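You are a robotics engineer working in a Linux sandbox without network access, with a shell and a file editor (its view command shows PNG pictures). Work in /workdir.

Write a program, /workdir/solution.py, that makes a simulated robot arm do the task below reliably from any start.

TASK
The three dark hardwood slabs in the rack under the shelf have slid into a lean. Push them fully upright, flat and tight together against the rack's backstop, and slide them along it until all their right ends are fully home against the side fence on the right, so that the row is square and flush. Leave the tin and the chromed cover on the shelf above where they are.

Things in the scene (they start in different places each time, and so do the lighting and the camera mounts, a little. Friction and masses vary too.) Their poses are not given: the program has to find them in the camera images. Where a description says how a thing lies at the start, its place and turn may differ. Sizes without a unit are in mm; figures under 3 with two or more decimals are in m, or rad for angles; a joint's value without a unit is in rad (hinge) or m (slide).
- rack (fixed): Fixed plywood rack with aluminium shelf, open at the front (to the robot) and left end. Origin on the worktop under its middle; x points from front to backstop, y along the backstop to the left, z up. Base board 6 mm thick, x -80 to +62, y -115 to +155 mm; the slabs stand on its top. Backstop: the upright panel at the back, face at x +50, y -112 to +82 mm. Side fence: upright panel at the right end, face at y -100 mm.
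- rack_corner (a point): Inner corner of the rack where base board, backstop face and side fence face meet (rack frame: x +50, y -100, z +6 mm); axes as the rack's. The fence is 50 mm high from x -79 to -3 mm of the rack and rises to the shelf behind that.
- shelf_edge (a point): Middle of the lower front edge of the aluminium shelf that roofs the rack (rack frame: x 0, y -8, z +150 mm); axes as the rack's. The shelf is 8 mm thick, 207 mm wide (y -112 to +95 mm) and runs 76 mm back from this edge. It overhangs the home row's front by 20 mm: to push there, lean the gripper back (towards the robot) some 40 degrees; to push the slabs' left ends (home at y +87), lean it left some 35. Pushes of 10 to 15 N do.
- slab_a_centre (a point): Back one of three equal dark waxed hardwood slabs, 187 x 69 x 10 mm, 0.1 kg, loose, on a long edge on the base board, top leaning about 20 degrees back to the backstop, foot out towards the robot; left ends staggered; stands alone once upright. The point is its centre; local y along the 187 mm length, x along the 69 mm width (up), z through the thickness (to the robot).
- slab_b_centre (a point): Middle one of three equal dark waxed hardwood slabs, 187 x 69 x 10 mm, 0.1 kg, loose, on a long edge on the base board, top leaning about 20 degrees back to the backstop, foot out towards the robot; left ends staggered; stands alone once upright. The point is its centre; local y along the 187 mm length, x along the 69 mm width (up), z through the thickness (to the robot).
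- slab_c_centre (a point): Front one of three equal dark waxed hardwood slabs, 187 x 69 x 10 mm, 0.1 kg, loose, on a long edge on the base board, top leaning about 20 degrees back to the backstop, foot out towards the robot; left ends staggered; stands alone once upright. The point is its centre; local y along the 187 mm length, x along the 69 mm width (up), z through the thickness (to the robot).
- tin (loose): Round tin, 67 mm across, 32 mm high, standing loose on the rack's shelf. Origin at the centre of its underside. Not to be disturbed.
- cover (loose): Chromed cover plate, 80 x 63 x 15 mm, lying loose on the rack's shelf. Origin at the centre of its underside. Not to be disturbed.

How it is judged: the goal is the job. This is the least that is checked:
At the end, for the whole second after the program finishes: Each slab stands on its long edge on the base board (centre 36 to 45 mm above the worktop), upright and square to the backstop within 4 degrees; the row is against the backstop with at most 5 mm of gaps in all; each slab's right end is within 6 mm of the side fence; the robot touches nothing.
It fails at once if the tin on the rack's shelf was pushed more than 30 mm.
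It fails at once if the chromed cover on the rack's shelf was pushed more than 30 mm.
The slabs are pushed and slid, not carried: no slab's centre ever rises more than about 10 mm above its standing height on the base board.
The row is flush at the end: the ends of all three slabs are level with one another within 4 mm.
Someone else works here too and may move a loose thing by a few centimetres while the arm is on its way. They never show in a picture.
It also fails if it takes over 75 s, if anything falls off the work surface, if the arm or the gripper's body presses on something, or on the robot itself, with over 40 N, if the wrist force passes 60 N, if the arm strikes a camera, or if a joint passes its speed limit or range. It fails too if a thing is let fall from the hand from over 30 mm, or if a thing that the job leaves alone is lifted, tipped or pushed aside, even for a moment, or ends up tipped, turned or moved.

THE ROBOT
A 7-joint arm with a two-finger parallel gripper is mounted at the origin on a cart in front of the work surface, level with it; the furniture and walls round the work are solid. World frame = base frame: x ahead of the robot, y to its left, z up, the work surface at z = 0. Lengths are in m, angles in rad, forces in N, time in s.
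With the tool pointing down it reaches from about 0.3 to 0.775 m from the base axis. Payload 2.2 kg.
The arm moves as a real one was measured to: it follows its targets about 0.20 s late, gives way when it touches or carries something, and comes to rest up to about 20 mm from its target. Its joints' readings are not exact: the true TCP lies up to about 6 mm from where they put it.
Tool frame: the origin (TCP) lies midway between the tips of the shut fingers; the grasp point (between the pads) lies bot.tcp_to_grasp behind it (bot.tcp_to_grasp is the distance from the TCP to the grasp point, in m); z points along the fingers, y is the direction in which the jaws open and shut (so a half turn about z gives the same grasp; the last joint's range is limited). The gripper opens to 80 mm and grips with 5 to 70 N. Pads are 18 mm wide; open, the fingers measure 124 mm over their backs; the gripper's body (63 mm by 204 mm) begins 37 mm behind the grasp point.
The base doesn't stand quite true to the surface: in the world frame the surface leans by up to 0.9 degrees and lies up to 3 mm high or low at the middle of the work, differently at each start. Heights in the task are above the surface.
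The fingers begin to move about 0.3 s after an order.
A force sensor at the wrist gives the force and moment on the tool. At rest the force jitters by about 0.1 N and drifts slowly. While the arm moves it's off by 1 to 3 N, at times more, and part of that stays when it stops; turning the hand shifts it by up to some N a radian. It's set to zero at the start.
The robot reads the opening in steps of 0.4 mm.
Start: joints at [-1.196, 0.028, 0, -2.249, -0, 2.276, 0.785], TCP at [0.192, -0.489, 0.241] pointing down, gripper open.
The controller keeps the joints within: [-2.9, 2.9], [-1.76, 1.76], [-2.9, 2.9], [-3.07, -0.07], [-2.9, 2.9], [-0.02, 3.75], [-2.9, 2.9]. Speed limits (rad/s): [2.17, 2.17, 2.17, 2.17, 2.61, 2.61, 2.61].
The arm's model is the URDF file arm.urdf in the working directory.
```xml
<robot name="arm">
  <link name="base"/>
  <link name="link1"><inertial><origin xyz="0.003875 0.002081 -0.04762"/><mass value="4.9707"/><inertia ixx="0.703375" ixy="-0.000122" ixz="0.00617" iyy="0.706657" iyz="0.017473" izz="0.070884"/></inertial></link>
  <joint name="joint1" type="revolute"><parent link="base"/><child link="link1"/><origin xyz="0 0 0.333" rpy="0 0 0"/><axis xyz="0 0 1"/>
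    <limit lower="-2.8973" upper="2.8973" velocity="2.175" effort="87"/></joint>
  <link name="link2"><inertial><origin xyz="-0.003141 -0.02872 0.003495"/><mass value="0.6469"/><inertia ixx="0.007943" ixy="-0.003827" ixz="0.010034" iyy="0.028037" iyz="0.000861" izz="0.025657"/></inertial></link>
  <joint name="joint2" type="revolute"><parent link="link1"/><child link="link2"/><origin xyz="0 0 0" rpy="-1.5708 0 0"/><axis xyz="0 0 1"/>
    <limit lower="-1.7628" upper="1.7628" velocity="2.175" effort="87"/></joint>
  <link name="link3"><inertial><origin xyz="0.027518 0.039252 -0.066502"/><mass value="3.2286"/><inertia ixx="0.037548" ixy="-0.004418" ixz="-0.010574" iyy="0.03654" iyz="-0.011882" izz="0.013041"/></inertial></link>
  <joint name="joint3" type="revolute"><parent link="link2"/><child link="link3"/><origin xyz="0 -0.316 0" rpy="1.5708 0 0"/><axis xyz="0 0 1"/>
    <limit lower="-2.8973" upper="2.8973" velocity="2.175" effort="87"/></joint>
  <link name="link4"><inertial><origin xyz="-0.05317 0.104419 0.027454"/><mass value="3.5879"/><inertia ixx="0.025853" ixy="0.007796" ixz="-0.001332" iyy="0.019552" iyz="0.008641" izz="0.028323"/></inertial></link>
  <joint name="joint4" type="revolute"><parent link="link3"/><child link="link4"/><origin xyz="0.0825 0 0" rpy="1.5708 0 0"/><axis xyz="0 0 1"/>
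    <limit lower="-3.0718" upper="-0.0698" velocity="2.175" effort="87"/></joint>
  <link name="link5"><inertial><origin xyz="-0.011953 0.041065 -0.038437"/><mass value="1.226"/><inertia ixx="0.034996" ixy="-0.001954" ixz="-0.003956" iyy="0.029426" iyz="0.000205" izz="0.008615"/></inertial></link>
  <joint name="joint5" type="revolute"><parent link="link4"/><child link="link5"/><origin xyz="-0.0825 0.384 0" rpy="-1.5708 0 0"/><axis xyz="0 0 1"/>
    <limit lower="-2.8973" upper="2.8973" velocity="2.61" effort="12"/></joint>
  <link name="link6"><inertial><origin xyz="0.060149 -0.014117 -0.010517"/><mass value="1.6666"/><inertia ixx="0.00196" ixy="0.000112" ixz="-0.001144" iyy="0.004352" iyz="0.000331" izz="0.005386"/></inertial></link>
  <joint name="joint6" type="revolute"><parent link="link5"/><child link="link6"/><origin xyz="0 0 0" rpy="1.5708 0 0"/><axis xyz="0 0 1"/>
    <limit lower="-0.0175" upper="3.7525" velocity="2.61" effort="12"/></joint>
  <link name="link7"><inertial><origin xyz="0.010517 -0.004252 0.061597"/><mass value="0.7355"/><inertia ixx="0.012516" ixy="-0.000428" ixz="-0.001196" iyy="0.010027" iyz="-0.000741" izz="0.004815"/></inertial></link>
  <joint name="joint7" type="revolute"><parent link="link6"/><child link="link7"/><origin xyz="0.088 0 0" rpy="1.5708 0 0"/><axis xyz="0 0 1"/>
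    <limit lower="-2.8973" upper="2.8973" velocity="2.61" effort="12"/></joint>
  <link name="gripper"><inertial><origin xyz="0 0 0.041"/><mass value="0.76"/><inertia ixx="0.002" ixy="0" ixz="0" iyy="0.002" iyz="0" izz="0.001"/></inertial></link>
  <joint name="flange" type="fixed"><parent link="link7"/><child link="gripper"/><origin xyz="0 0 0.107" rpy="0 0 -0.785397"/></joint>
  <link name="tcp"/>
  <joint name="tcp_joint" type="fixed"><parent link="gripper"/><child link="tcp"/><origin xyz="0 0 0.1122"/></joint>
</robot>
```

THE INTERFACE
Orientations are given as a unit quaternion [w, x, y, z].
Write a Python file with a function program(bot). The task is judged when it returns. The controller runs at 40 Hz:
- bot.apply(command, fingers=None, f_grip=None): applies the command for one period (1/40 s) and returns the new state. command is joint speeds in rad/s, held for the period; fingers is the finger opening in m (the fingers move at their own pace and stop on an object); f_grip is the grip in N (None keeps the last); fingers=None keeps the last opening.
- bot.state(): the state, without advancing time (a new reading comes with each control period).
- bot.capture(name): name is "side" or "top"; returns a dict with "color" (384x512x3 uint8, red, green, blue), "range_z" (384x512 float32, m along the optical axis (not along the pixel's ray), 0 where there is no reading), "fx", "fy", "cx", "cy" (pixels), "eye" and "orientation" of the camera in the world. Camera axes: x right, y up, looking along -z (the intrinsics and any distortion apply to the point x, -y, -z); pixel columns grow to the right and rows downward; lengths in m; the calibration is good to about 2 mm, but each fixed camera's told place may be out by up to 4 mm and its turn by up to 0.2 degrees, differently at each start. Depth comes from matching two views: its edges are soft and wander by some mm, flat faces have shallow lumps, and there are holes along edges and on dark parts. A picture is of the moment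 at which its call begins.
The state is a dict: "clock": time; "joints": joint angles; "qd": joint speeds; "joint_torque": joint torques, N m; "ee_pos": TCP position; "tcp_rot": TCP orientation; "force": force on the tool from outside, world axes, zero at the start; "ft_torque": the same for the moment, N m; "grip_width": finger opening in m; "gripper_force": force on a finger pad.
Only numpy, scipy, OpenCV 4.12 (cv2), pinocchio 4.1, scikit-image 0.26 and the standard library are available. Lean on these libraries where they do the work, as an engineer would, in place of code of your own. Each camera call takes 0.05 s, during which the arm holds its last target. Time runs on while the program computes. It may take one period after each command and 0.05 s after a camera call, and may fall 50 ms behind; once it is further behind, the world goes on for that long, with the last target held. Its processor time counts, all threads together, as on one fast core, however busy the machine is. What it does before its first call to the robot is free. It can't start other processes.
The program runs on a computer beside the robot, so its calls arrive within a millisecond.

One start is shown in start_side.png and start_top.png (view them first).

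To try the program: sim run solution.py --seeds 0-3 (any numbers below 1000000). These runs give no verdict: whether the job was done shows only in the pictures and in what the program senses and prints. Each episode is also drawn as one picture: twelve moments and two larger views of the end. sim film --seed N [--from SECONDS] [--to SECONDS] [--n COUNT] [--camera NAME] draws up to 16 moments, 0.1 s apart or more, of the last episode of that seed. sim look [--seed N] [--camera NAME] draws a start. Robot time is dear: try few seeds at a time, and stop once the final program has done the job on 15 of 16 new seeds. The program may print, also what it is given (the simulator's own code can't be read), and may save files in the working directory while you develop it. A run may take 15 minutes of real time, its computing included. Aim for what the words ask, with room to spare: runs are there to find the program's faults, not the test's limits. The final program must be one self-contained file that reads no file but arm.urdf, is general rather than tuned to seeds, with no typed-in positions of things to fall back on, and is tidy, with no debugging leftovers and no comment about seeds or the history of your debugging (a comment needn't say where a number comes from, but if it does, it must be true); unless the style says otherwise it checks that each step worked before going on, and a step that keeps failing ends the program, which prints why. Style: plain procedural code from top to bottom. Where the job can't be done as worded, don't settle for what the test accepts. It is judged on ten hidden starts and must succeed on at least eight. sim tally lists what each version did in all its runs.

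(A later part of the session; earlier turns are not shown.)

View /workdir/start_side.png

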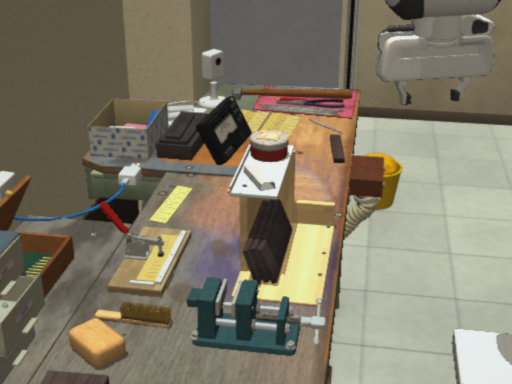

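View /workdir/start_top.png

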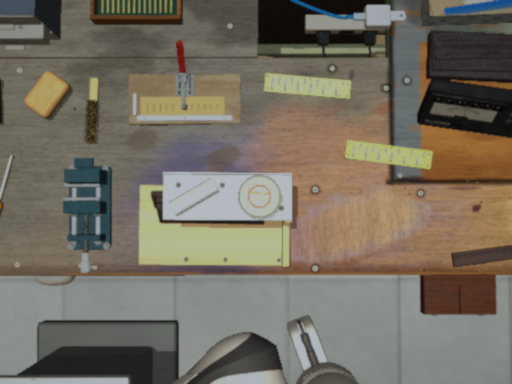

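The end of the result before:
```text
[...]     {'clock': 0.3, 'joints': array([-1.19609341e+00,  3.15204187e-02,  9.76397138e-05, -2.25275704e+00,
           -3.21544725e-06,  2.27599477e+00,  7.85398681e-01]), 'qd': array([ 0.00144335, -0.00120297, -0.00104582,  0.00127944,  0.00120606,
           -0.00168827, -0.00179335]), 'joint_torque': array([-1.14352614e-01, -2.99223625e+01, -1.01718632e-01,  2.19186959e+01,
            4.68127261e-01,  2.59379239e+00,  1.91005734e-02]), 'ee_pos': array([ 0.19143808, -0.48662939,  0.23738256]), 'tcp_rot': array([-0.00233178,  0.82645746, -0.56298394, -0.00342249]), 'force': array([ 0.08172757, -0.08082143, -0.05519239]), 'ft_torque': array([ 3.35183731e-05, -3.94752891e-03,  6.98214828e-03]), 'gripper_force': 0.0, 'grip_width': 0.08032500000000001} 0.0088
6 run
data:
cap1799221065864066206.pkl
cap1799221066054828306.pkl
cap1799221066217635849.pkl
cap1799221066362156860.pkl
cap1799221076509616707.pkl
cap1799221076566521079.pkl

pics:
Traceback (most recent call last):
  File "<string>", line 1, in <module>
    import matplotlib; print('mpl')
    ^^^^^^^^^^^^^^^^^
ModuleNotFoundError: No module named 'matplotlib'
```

```bash
cd /workdir; cat > viz.py <<'E'
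import numpy as np,pickle,glob,cv2
from scipy.spatial.transform import Rotation as Ro
D=[pickle.load(open(f,'rb')) for f in sorted(glob.glob('data/cap*.pkl'))]
def cloud(c):
    z=c['range_z'];v,u=np.mgrid[:z.shape[0],:z.shape[1]]
    P=np.stack([(u-c['cx'])/c['fx']*z,-(v-c['cy'])/c['fy']*z,-z],-1)
    R=Ro.from_quat(np.roll(c['orientation'],-1)).as_matrix()
    return P@R.T+c['eye']
if __name__=='__main__':
  for n,fn in(('side','s'),('top','t')):
    rows=[]
    for d in D:
        c=d[n][0];P=cloud(c)
        h=cv2.applyColorMap(np.clip((P[...,2]+.02)/.22*255,0,255).astype(np.uint8),cv2.COLORMAP_TURBO);h[c['range_z']==0]=0
        rows.append(np.hstack([c['color'][...,::-1],h]))
    cv2.imwrite(fn+'.png',np.vstack([np.hstack(rows[i:i+2]) for i in (0,2,4)]))
E
python viz.py
```

View /workdir/s.png

View /workdir/t.png

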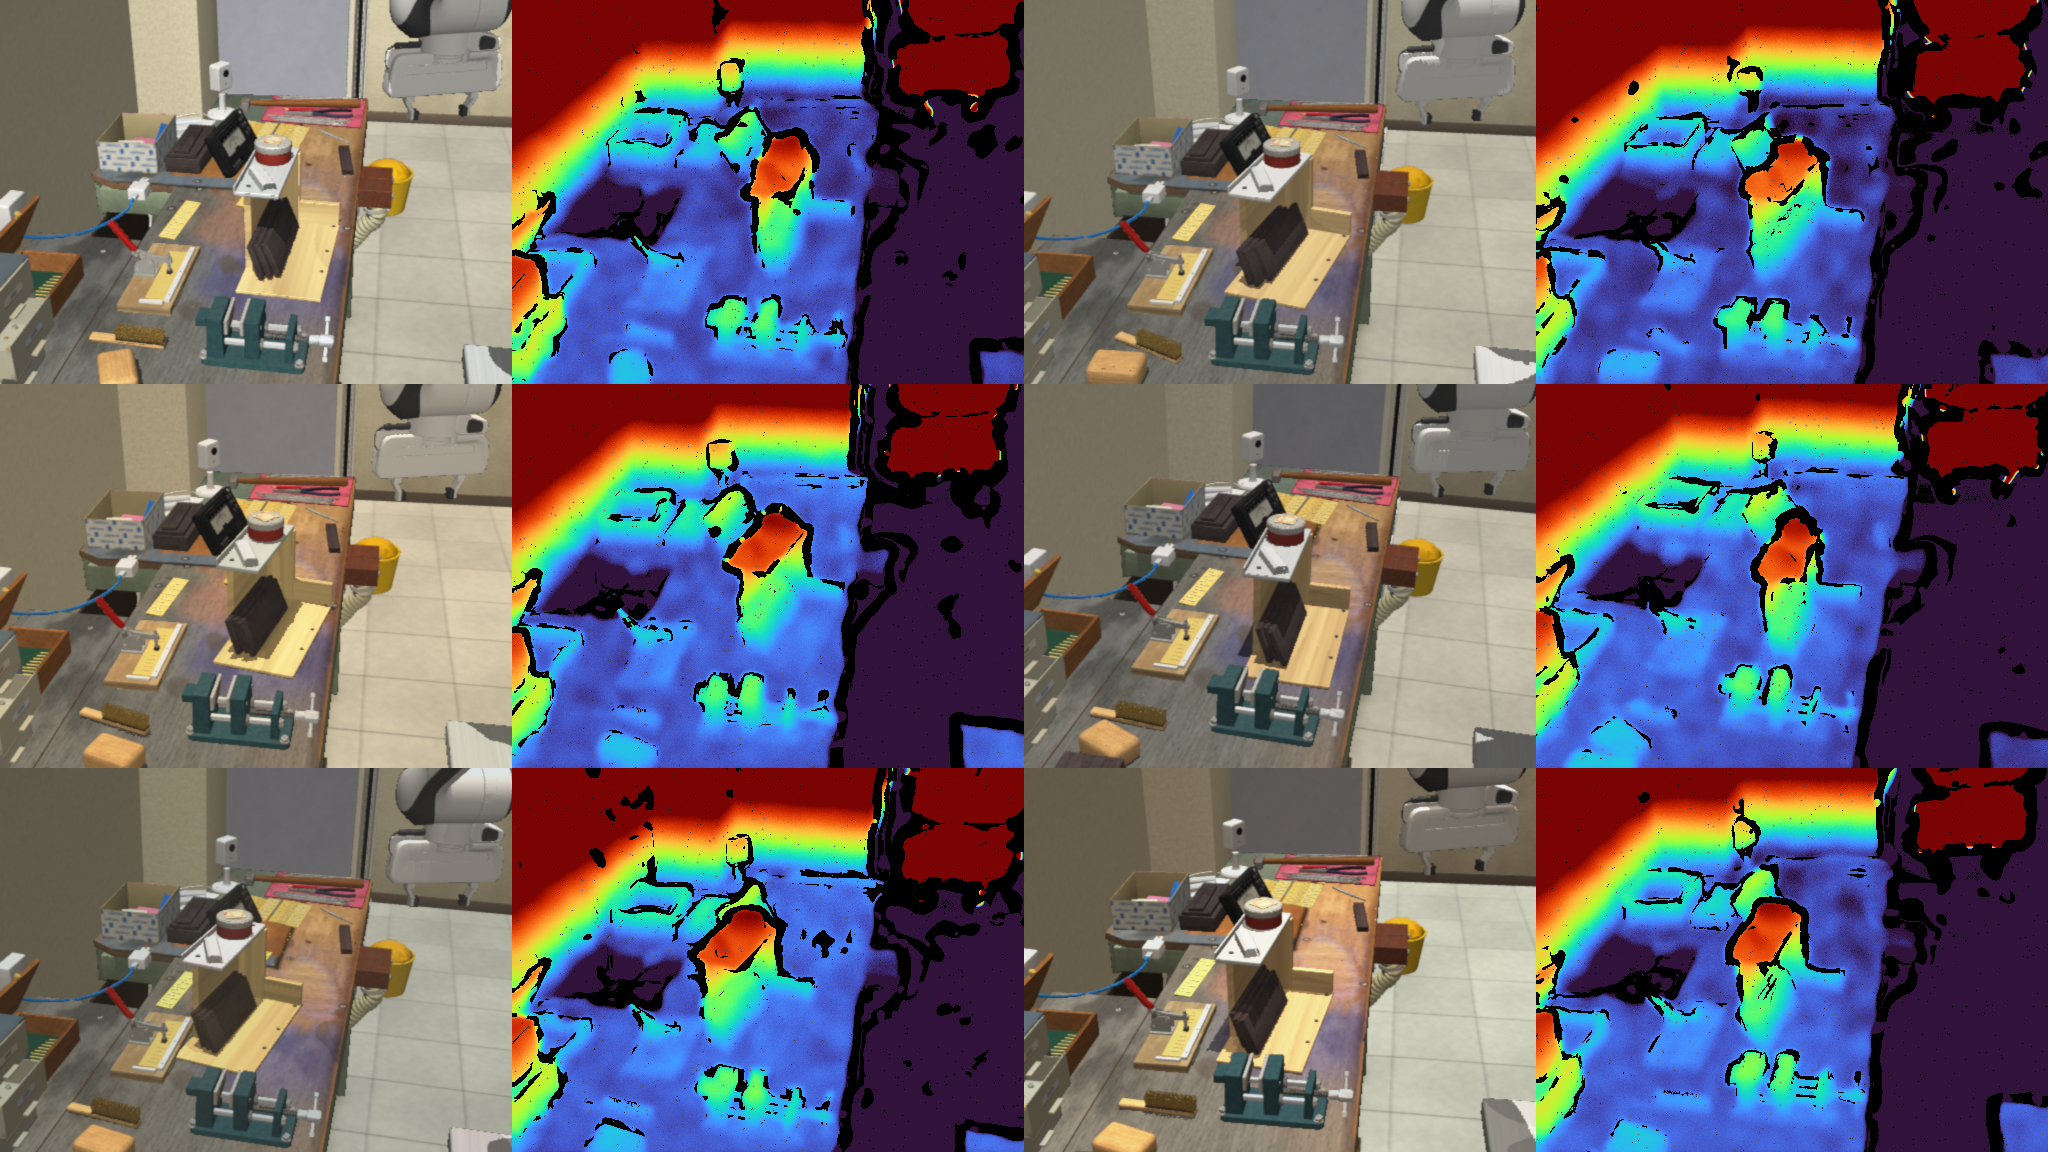

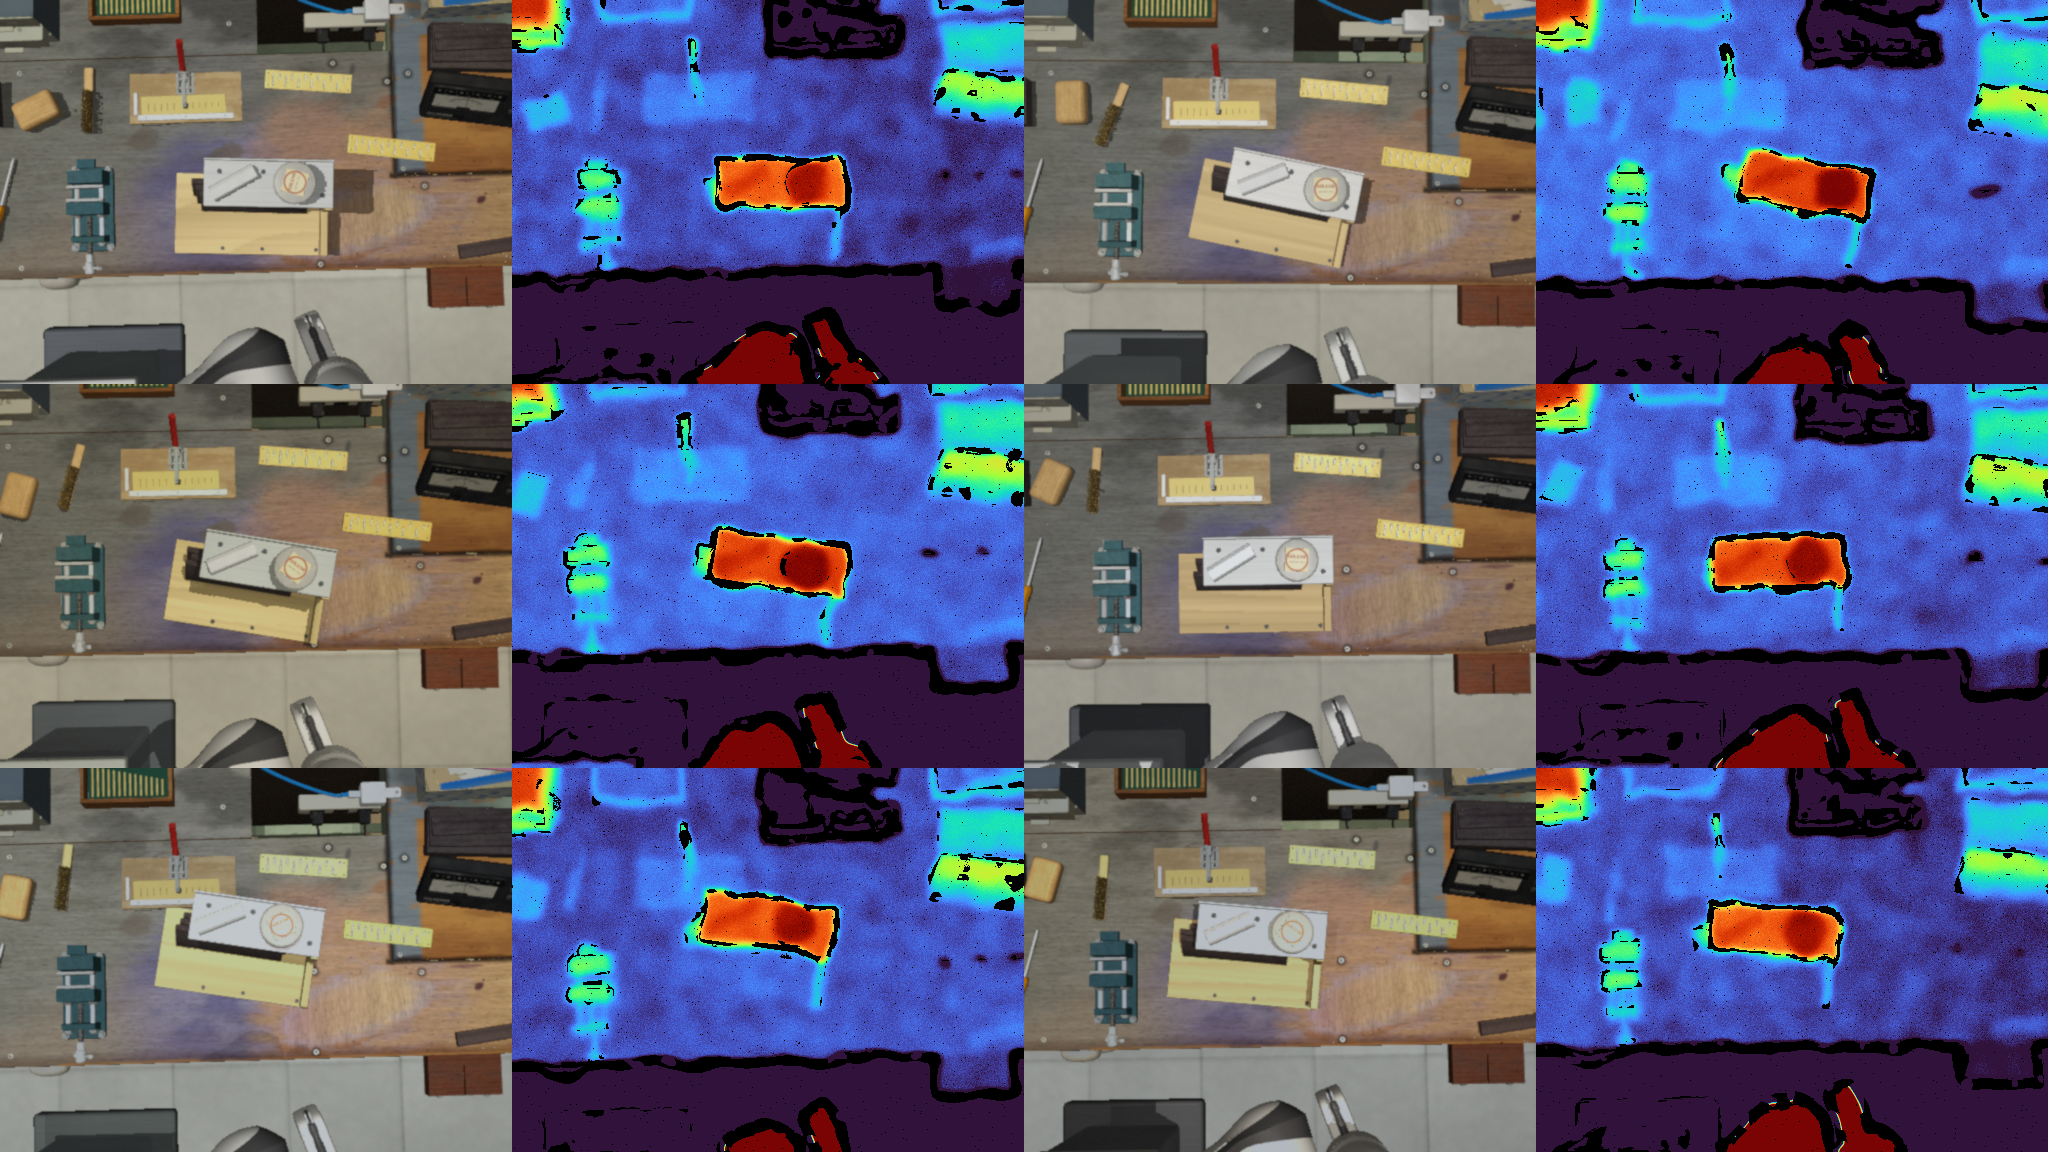

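```bash
cd /workdir; cat > v2.py <<'E'
from viz import *
from scipy import ndimage as ni
from scipy.optimize import minimize
def proj(c,P):
    R=Ro.from_quat(np.roll(c['orientation'],-1)).as_matrix()
    p=(P-c['eye'])@R
    return np.stack([c['cx']+c['fx']*p[...,0]/-p[...,2],c['cy']-c['fy']*p[...,1]/-p[...,2]],-1)
def coarse(c):
    P=cloud(c);ok=c['range_z']>0
    m=ok&(P[...,2]>.135)&(P[...,2]<.21)
    m=ni.binary_closing(m,iterations=2)
    l,n=ni.label(m);best=None
    for i in range(1,n+1):
        k=(l==i)&ok
        if k.sum()<1500: continue
        (x,y),(a,b),an=cv2.minAreaRect(P[k][:,:2].astype(np.float32))
        if a>b:a,b,an=b,a,an+90
        e=abs(a-.076)+abs(b-.207)
        if best is None or e<best[0]:best=(e,x,y,np.radians((an+90)%180-90),a,b,np.percentile(P[k][:,2],25))
    return best
def box(x0,x1,y0,y1,z0,z1):
    V=np.array([[x,y,z] for x in(x0,x1) for y in(y0,y1) for z in(z0,z1)])*1e-3
    return [(V[i],V[i|b]) for i in range(8) for b in(1,2,4) if not i&b]
M=box(0,76,-112,95,158,158)+box(-80,62,-115,155,6,6)+box(-79,-3,-112,-100,6,56)+box(50,62,-112,82,6,150)
def draw(c,o,R,segs,S=4,w=110):
    ctr=proj(c,o+R@[0,.02,.07]).astype(int)
    im=cv2.resize(c['color'][...,::-1],None,fx=S,fy=S,interpolation=cv2.INTER_CUBIC)
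    for a,b in segs:
        p=((proj(c,np.array([a,b])@R.T+o)+.5)*S-.5)
        cv2.line(im,*[tuple(np.round(q*16).astype(int)) for q in p],(0,0,255),1,cv2.LINE_AA,4)
    return cv2.getRectSubPix(im,(2*w*S,2*w*S),(float(ctr[0]*S),float(ctr[1]*S)))
if __name__=='__main__':
  ims=[]
  for d in D:
    b=coarse(d['top'][0]);print(np.round(b,4))
    R=Ro.from_euler('z',b[3]).as_matrix();o=np.array([b[1],b[2],0])-R@[.038,-.0085,0]
    P=cloud(d['top'][0]);L=(P-o)@R
    k=(L[...,1]>.17)&(L[...,1]<.42)&(abs(L[...,0])<.12)&(L[...,2]>.04)
    print('  o',o.round(3),'vise',L[k].min(0).round(3),L[k].max(0).round(3))
    ims.append(np.hstack([draw(d[n][0],o,R,M) for n in('top','side')]))
  cv2.imwrite('a.png',np.vstack(ims[:2]))
  d=D[0]
  for n in('top','side'):
    a,b=d[n][0],d[n][1];k=(a['range_z']>0)&(b['range_z']>0)
    print(np.median(abs(a['range_z']-b['range_z'])[k]),np.std(a['color']*1.-b['color']))
E
python v2.py
```

View /workdir/a.png

```text
[ 0.0073  0.4841 -0.405  -0.0289  0.0733  0.2024  0.1525]
  o [ 0.446 -0.395  0.   ] vise [-0.099  0.272  0.04 ] [0.082 0.349 0.082]
[ 0.0077  0.4975 -0.3905 -0.188   0.0795  0.2029  0.1634]
  o [ 0.462 -0.375  0.   ] vise [-0.12   0.242  0.04 ] [0.12  0.42  0.091]
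[ 0.003   0.4785 -0.4074 -0.1731  0.0769  0.2091  0.1616]
  o [ 0.443 -0.393  0.   ] vise [-0.106  0.268  0.04 ] [0.116 0.42  0.085]
[ 0.0074  0.4905 -0.3602 -0.0018  0.0777  0.2127  0.1587]
  o [ 0.452 -0.352  0.   ] vise [-0.1    0.223  0.04 ] [0.084 0.296 0.088]
[ 0.0074  0.5519 -0.3915 -0.1963  0.0798  0.2034  0.1551]
  o [ 0.516 -0.376  0.   ] vise [-0.12   0.233  0.04 ] [-0.04   0.316  0.083]
[ 0.0048  0.5252 -0.3576 -0.1296  0.0753  0.2029  0.1531]
  o [ 0.489 -0.344  0.   ] vise [-0.12   0.219  0.04 ] [0.075 0.38  0.084]
0.0042198896 0.9366214987980268
0.0056483746 0.796985540264073
```

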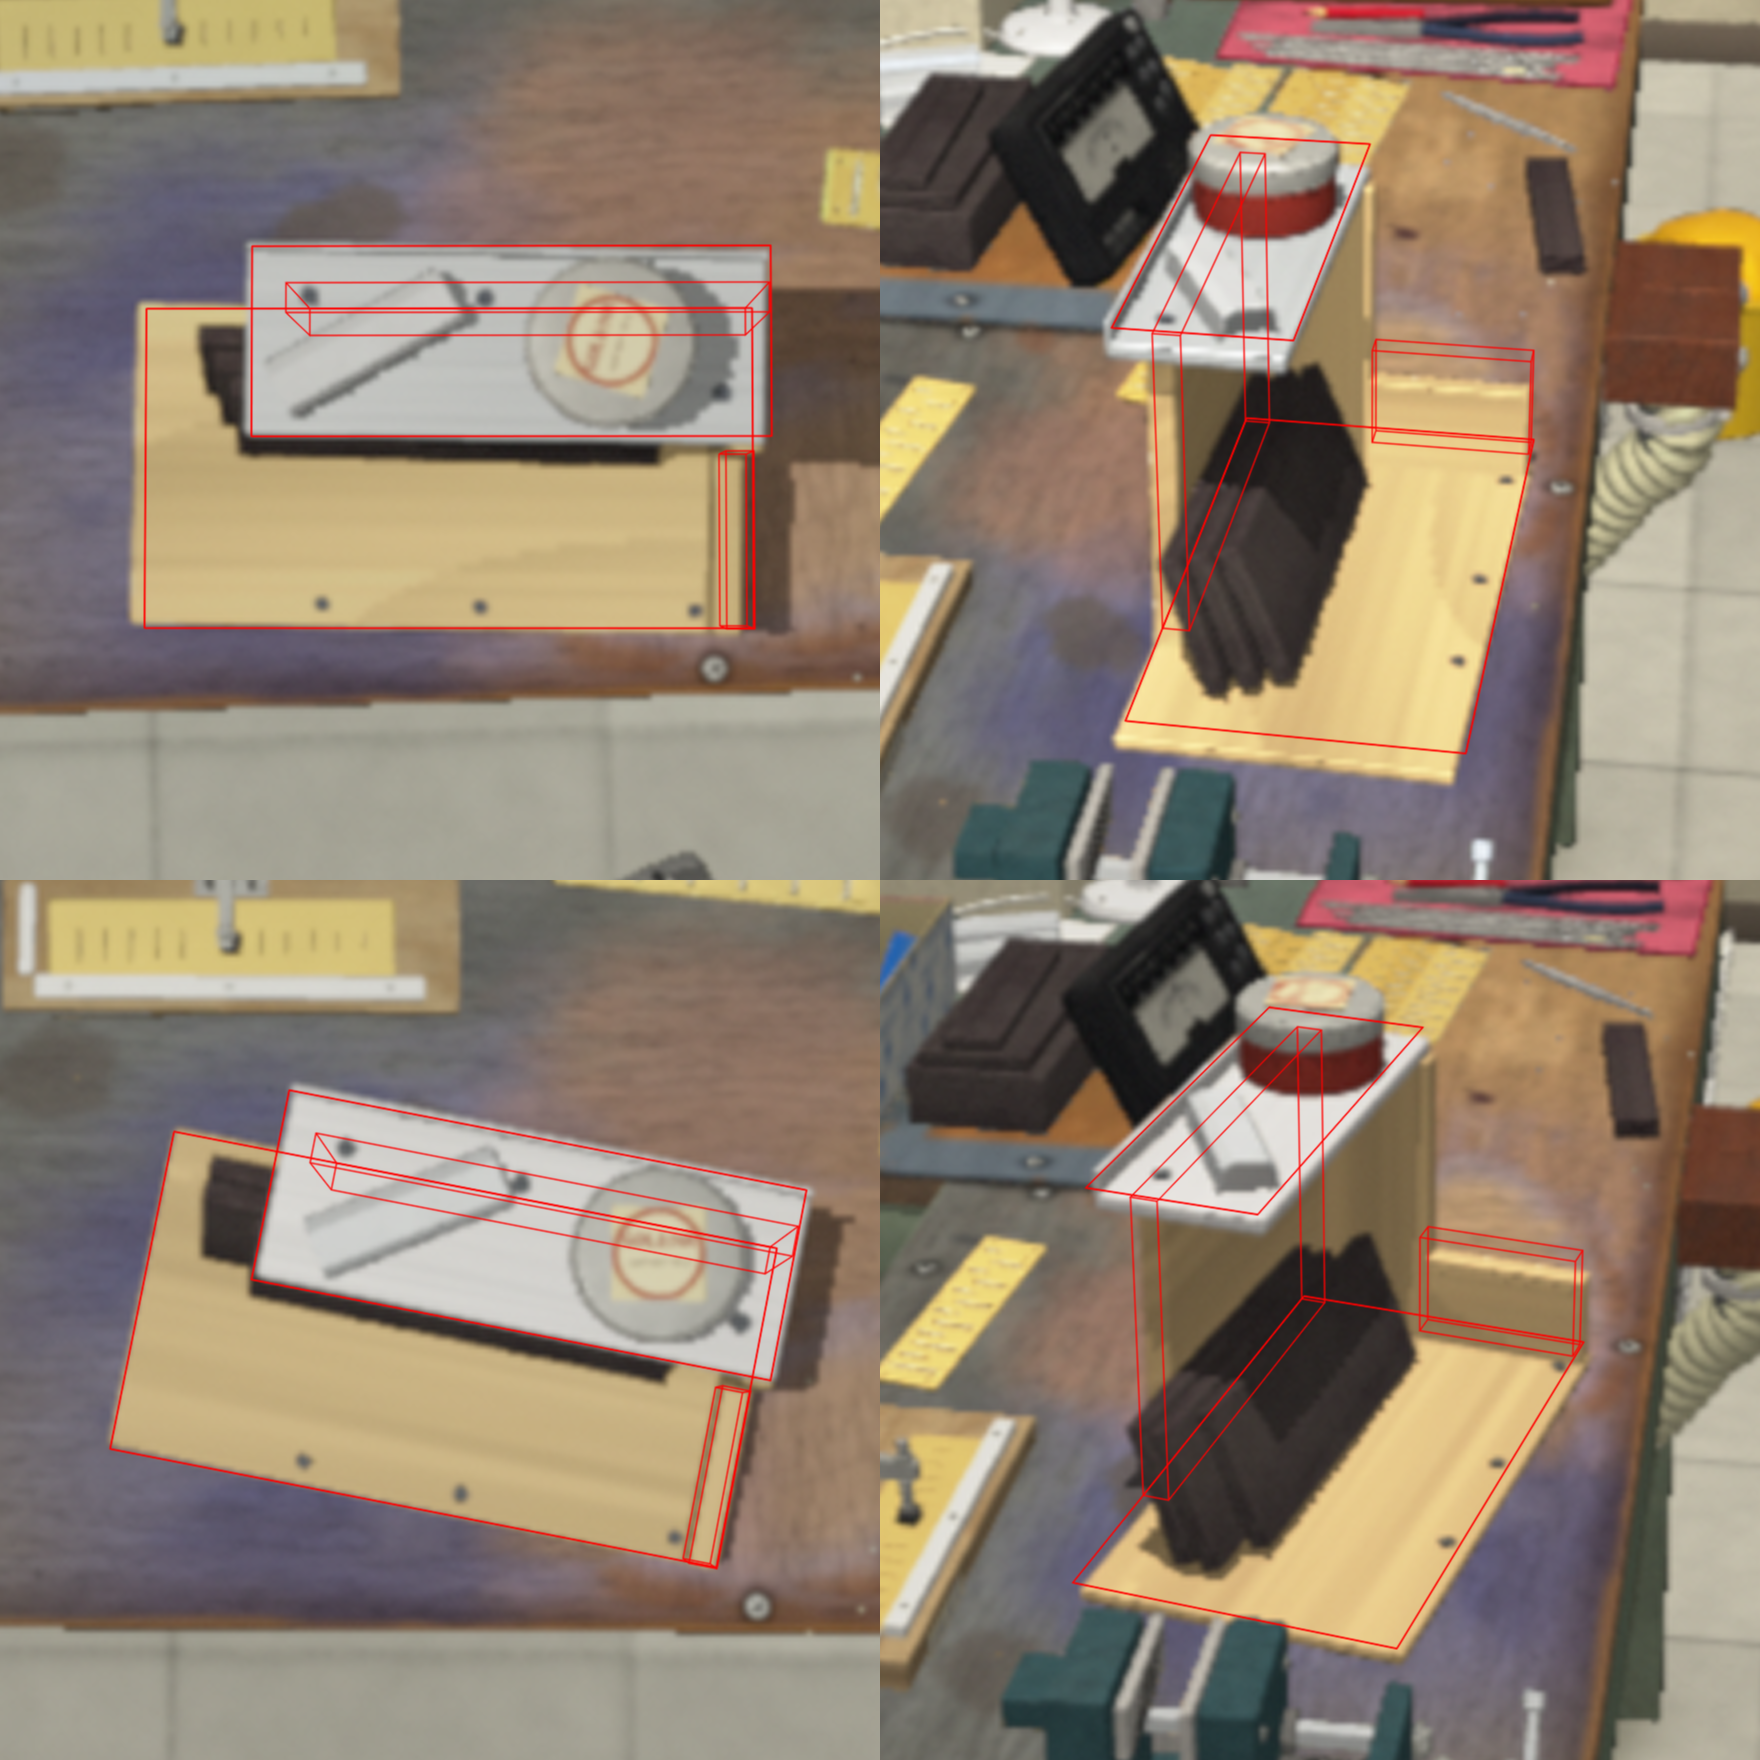

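```bash
cd /workdir; cat > per.py <<'E'
import cv2
import numpy as np
import pinocchio as pin
from scipy import ndimage
from scipy.optimize import least_squares
from scipy.spatial.transform import Rotation

MM = 1e-3
CAMERAS = ("top", "side")

# Rack and slabs, in the rack's frame.
BOARD_Z, BACKSTOP_X, FENCE_Y = 6 * MM, 50 * MM, -100 * MM
SLAB_LENGTH, SLAB_HEIGHT, SLAB_THICKNESS = 187 * MM, 69 * MM, 10 * MM
HOME_FRONT_X = BACKSTOP_X - 3 * SLAB_THICKNESS
HOME_END_Y = FENCE_Y + SLAB_LENGTH
SHELF = np.array([[0, -112, 150], [76, 95, 158]]) * MM
BOARD = np.array([[-80, -115, 0], [62, 155, 6]]) * MM
BACKSTOP = np.array([[50, -112, 6], [62, 82, 150]]) * MM
FENCE = np.array([[-3, -112, 6], [50, -100, 150]]) * MM

# Outline edges of the rack that each camera sees: two ends and a point on the bright
# side (mm), and the colour channel in which the edge shows best.
GREEN, BLUE = 1, 2
RACK_EDGES = {
    "top": [((0, -108, 158), (0, 91, 158), (38, 0, 158), BLUE),
            ((76, -108, 158), (76, 91, 158), (38, 0, 158), BLUE),
            ((4, 95, 158), (72, 95, 158), (38, 0, 158), BLUE),
            ((4, -112, 158), (72, -112, 158), (38, 0, 158), BLUE),
            ((-80, -95, 6), (-80, 150, 6), (0, 0, 6), GREEN),
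            ((-75, 155, 6), (57, 155, 6), (0, 0, 6), GREEN),
            ((62, 120, 6), (62, 150, 6), (0, 0, 6), GREEN)],
    "side": [((4, 95, 150), (72, 95, 150), (38, 0, 158), BLUE),
             ((0, -100, 150), (0, 91, 150), (38, 0, 158), BLUE),
             ((76, 0, 158), (76, 91, 158), (38, 0, 158), BLUE),
             ((-80, -95, 0), (-80, 150, 0), (0, 0, 6), GREEN),
             ((-75, 155, 0), (57, 155, 0), (0, 0, 6), GREEN),
             ((62, 120, 6), (62, 150, 6), (0, 0, 6), GREEN)],
}


class Failure(Exception):
    """A step could not be done; the message says why."""


# ---------------------------------------------------------------- seeing

def rotation_of(quaternion):
    return Rotation.from_quat(np.roll(quaternion, -1)).as_matrix()


def to_world(rack, points):
    return points @ rack.rotation.T + rack.translation


def to_rack(rack, points):
    return (points - rack.translation) @ rack.rotation


def box_corners(box):
    return np.array([[x, y, z] for x in box[:, 0] for y in box[:, 1] for z in box[:, 2]])


def take_picture(bot, name, count=1):
    """A picture with its colour averaged, and the median depth taken, over several shots."""
    shots = [bot.capture(name) for _ in range(count)]
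    picture = dict(shots[0])
    picture["color"] = np.mean([s["color"] for s in shots], axis=0, dtype=np.float32)
    depths = np.array([s["range_z"] for s in shots])
    picture["range_z"] = np.median(depths, axis=0) * (depths > 0).all(axis=0)
    picture["rotation"] = rotation_of(picture["orientation"])
    return picture


def project(picture, points):
    p = (points - picture["eye"]) @ picture["rotation"]
    return np.stack([picture["cx"] - picture["fx"] * p[..., 0] / p[..., 2],
                     picture["cy"] + picture["fy"] * p[..., 1] / p[..., 2]], axis=-1)


def point_cloud(picture):
    """World point of every pixel; NaN where there is no depth."""
    z = np.where(picture["range_z"] > 0, picture["range_z"], np.nan)
    v, u = np.indices(z.shape)
    p = np.stack([(u - picture["cx"]) / picture["fx"] * z,
                  (picture["cy"] - v) / picture["fy"] * z, -z], axis=-1)
    return p @ picture["rotation"].T + picture["eye"]


def find_shelf(top):
    """Rough rack pose from the shelf-sized rectangle at shelf height in the top view."""
    cloud = point_cloud(top)
    high = (cloud[..., 2] > SHELF[0, 2] - 15 * MM) & (cloud[..., 2] < SHELF[1, 2] + 50 * MM)
    labels, count = ndimage.label(ndimage.binary_closing(high, iterations=2))
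    size = SHELF[1] - SHELF[0]
    best_error, best = 40 * MM, None
    for label in range(1, count + 1):
        points = cloud[(labels == label) & high][:, :2].astype(np.float32)
        if len(points) < 1000:
            continue
        centre, (depth, width), angle = cv2.minAreaRect(points)
        if depth > width:
            depth, width, angle = width, depth, angle + 90
        error = abs(depth - size[0]) + abs(width - size[1])
        if error < best_error:
            turn = pin.rpy.rpyToMatrix(0, 0, np.radians((angle + 90) % 180 - 90))
            origin = np.array([*centre, 0]) - turn @ (SHELF.mean(axis=0) * [1, 1, 0])
            best_error, best = error, pin.SE3(turn, origin)
    if best is None:
        raise Failure("the rack's shelf is not to be seen in the top view")
    return best


def match_edges(picture, edges, rack, shift, reach):
    """Model points along the edges, their outward image normals and the bright-to-dark
    step found within `reach` pixels of each."""
    steps = np.arange(-reach, reach + 0.01, 0.25)
    points, normals, found = [], [], []
    for a, b, inside, channel in edges:
        a, b, inside = np.array([a, b, inside]) * MM
        model = np.linspace(a, b, int(np.linalg.norm(b - a) / (5 * MM)))
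        pixels = project(picture, to_world(rack, model)) + shift
        along = pixels[-1] - pixels[0]
        normal = np.array([along[1], -along[0]]) / np.linalg.norm(along)
        normal *= np.sign(normal @ (pixels[0] - project(picture, to_world(rack, inside))))
        scan = pixels[:, None] + steps[:, None] * normal
        profile = ndimage.map_coordinates(picture["color"][..., channel],
                                          [scan[..., 1], scan[..., 0]], order=1)
        fall = -ndimage.gaussian_filter1d(profile, 3, axis=1, order=1, mode="nearest")
        clear = fall.max(axis=1) > 2
        points.append(model[clear])
        normals.append(np.tile(normal, (clear.sum(), 1)))
        found.append((pixels + steps[fall.argmax(axis=1), None] * normal)[clear])
    return np.vstack(points), np.vstack(normals), np.vstack(found)


def locate_rack(pictures):
    """Rack pose in the world, and for each camera the pixel shift that takes up its
    calibration error."""
    rough = find_shelf(pictures["top"])
    spread = np.array([0.02, 0.02, 0.003, 0.008, 0.008, 0.1, 1.5, 1.5, 1.5, 1.5])

    def unpack(x):
        rack = rough * pin.SE3(pin.exp3(x[3:6]), x[:3])
        return rack, dict(zip(CAMERAS, x[6:].reshape(2, 2)))

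    def misfit(x, matches):
        rack, shifts = unpack(x)
        errors = []
        for name, (points, normals, found) in matches.items():
            pixels = project(pictures[name], to_world(rack, points)) + shifts[name]
            errors.append(((pixels - found) * normals).sum(axis=1))
        return np.concatenate(errors + [x / spread])

    x = np.zeros(len(spread))
    for reach in (9, 6, 3, 2):
        rack, shifts = unpack(x)
        matches = {name: match_edges(pictures[name], RACK_EDGES[name], rack, shifts[name], reach)
                   for name in CAMERAS}
        fit = least_squares(misfit, x, args=(matches,), x_scale=spread, loss="soft_l1",
                            f_scale=reach / 4, max_nfev=15)
        x = fit.x
    if np.sum(np.abs(fit.fun) < 1) < 200:
        raise Failure("the rack's outline does not fit the pictures")
    return unpack(x)


def slab_corners(row):
    """Corners of the back, middle and front slab. `row` holds their three left ends' y,
    their lean, the sum of the gaps and the front slab's turn about the vertical."""
    ends, lean, gap, turn = row[:3], row[3], row[4], row[5]
    upright = box_corners(np.array([[-SLAB_THICKNESS, -SLAB_LENGTH, 0], [0, 0, SLAB_HEIGHT]]))
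    leaning = upright @ pin.rpy.rpyToMatrix(0, lean, 0).T
    slabs = []
    for i, end in enumerate(ends):
        share = (i + 1) / 3
        foot = BACKSTOP_X - SLAB_HEIGHT * np.sin(lean) - i * SLAB_THICKNESS / np.cos(lean)
        corners = leaning + [foot - share * gap, end, BOARD_Z]
        corners[:, 0] -= share * turn * (leaning[:, 1] + SLAB_LENGTH / 2)
        slabs.append(corners)
    return slabs


def distance_outside(corners, pixels):
    """Signed distance of pixels from the convex outline of projected corners."""
    hull = corners[cv2.convexHull(corners.astype(np.float32), returnPoints=False)[:, 0]]
    sides = np.roll(hull, -1, axis=0) - hull
    normals = sides[:, ::-1] * [1, -1] / np.linalg.norm(sides, axis=1, keepdims=True)
    return (normals @ pixels.T - (hull * normals).sum(axis=1)[:, None]).max(axis=0)


def see_slabs(pictures, rack, shifts):
    """Fit the row (see slab_corners) to the dark silhouette in the pictures. Returns the
    row and the share of the silhouette that it fails to explain."""
    def image_of(name, points):
        return project(pictures[name], to_world(rack, points)) + shifts[name]

    views = []
    for name in pictures:
        space = image_of(name, box_corners(np.array([[-50, -100, 6], [50, 175, 80]]) * MM))
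        low, high = space.min(axis=0).astype(int), space.max(axis=0).astype(int)
        pixels = np.mgrid[low[0]:high[0], low[1]:high[1]].reshape(2, -1).T
        depth_in = [-distance_outside(image_of(name, box_corners(part)), pixels)
                    for part in (SHELF, BOARD, BACKSTOP, FENCE)]
        keep = (distance_outside(space, pixels) < 0) & (depth_in[0] < -2)
        pixels, on_rack = pixels[keep], np.max(depth_in[1:], axis=0)[keep] > 0
        red = pictures[name]["color"][pixels[:, 1], pixels[:, 0], 0]
        # A pixel is half slab where it is midway between the darkest and brightest near it.
        image = pictures[name]["color"][..., 0]
        lo = cv2.erode(image, np.ones((5, 5)))[pixels[:, 1], pixels[:, 0]]
        hi = cv2.dilate(image, np.ones((5, 5)))[pixels[:, 1], pixels[:, 0]]
        limit = 0.37 * np.percentile(red[on_rack], 90)
        edge = (lo < limit) & (hi > limit) & (hi > 1.5 * lo)
        dark = np.where(edge, (hi - red) / np.maximum(hi - lo, 1), red < limit)
        views.append((name, pixels.astype(float), dark, on_rack))

    def misfit(row, blur):
        errors = []
        for name, pixels, dark, on_rack in views:
            outside = np.min([distance_outside(image_of(name, corners), pixels)
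                              for corners in slab_corners(row)[:]], axis=0)
            error = np.clip(0.5 - outside / blur, 0, 1) - dark
            errors.append(np.where(on_rack, error, np.maximum(error, 0)))
        return np.concatenate(errors)

    guesses = [np.array([end, end, end, lean, 0, 0])
               for end in HOME_END_Y + np.arange(0, 81, 10) * MM for lean in (0, 0.17, 0.35)]
    row = min(guesses, key=lambda guess: np.sum(misfit(guess, 2) ** 2))
    for blur in (5, 2):
        fit = least_squares(misfit, row, args=(blur,), x_scale=[MM, MM, MM, 0.02, MM, 0.01],
                            max_nfev=12, ftol=1e-3)
        row = fit.x
    see_slabs.dbg=(views,fit.fun)
    return row, np.sum(np.abs(fit.fun) > 0.6) / sum(np.sum(v[2] * v[3]) for v in views)
E
cat > v3.py <<'E'
import pickle,glob,time,sys
from per import *
class B:
    def __init__(s,d):s.d=d;s.i=0
    def capture(s,n):s.i+=1;return s.d[n][s.i%3]
def show(pic,rack,sh,row,S=4,w=80):
    im=cv2.resize(pic['color'][...,::-1].astype(np.uint8),None,fx=S,fy=S,interpolation=cv2.INTER_CUBIC)
    im=(255*(im/255.)**.7).astype(np.uint8)
    for V,col in [(box_corners(b),(0,0,255)) for b in(SHELF,BOARD)]+[(c,(0,255,0)) for c in slab_corners(row)]:
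        p=(project(pic,to_world(rack,V))+sh+.5)*S-.5
        cv2.polylines(im,[cv2.convexHull(np.round(p*16).astype(np.int32))],True,col,1,cv2.LINE_AA,4)
    c=project(pic,to_world(rack,np.array([0,.03,.06])))*S
    return cv2.getRectSubPix(im,(2*w*S,2*w*S),tuple(map(float,c)))
if __name__=='__main__':
  ims=[];np.set_printoptions(suppress=True,precision=1,linewidth=150)
  for f in sorted(glob.glob('data/cap*.pkl')):
    b=B(pickle.load(open(f,'rb')));P={n:take_picture(b,n,3) for n in CAMERAS}
    t=time.process_time();rack,sh=locate_rack(P);t1=time.process_time()
    row,e=see_slabs(P,rack,sh);t2=time.process_time()
    print(rack.translation*1e3,np.degrees(pin.rpy.matrixToRpy(rack.rotation)),sh,row*[1e3,1e3,1e3,57.3,1e3,57.3],round(e,3),round(t1-t,2),round(t2-t1,2))
    print('    side only',see_slabs({'side':P['side']},rack,sh)[0]*[1e3,1e3,1e3,57.3,1e3,57.3])
    W=point_cloud(P['top']).reshape(-1,3);k=(W[:,0]>.3)&(W[:,0]<.58)&(W[:,1]>-.17)&(W[:,1]<0)
    print('    vise',[(h,round(np.percentile(W[k&(W[:,2]>h*MM),1],1)*1e3)) for h in(30,45,60,70)],np.percentile(W[k,2],99.5)*1e3)
    ims.append(np.vstack([show(P[n],rack,sh[n],row) for n in CAMERAS]))
  cv2.imwrite('a.png',np.hstack(ims[:3]));cv2.imwrite('b.png',np.hstack(ims[3:6]))
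E
OMP_NUM_THREADS=1 OPENBLAS_NUM_THREADS=1 python v3.py
```

View /workdir/b.png

```text
[ 445.1 -387.6    2.1] [ 0.6  0.1 -2.7] {'top': array([ 1.9, -0.5]), 'side': array([-2.2,  2.8])} [121.7 115.1 109.7  17.1   5.3  -0. ] 0.026 0.08 0.12
    side only [124.1 117.8 116.3  17.1   6.9   0.1]
    vise [(30, -122), (45, -120), (60, -119), (70, -117)] 77.20644599935247
[ 458.1 -367.6    8.4] [  0.5   0.3 -11.1] {'top': array([ 4.8, -2.3]), 'side': array([0.5, 1.1])} [132.  130.5 113.5  16.2   6.4  -0.1] 0.091 0.07 0.25
    side only [136.8 140.8 123.3  18.9   7.2  -0.2]
    vise [(30, -122), (45, -121), (60, -119), (70, -118)] 85.27179160474623
[ 440.8 -383.9    4.6] [  0.    0.8 -10.2] {'top': array([5. , 0.3]), 'side': array([ 0.6, -5.3])} [130.1 127.7 130.9  21.4   0.8   0.2] 0.073 0.08 0.15
    side only [134.7 130.6 140.   19.2   5.8   0.5]
    vise [(30, -118), (45, -117), (60, -116), (70, -114)] 78.33148208072353
[ 454.5 -342.6    3.5] [ 0.3 -0.9  0.3] {'top': array([6.8, 0.2]), 'side': array([ 1.4, -3.9])} [118.8 112.8 123.1  19.3   2.4   0.1] 0.106 0.07 0.13
    side only [123.8 113.7 134.6  17.4   5.9   0.3]
    vise [(30, -127), (45, -126), (60, -123), (70, -121)] 78.59323697986768
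[ 516.3 -370.7    8.2] [-0.3  0.3 -9.9] {'top': array([5. , 1.7]), 'side': array([-0.6, -1.3])} [119.7 121.7 128.6  21.8   0.7   0.6] 0.12 0.05 0.11
    side only [123.9 132.1 140.3  25.2   2.2  -0.1]
    vise [(30, -123), (45, -121), (60, -118), (70, -114)] 76.37461669649787
[ 486.5 -339.7    7.4] [ 0.3 -0.  -5.9] {'top': array([2.6, 0.3]), 'side': array([ 0.4, -1. ])} [120.4 134.6 134.4  23.9  -2.8   0.5] 0.16 0.06 0.13
    side only [120.3 140.3 143.8  23.4  -0.2   0.1]
    vise [(30, -120), (45, -120), (60, -118), (70, -116)] 74.54923568494941
```

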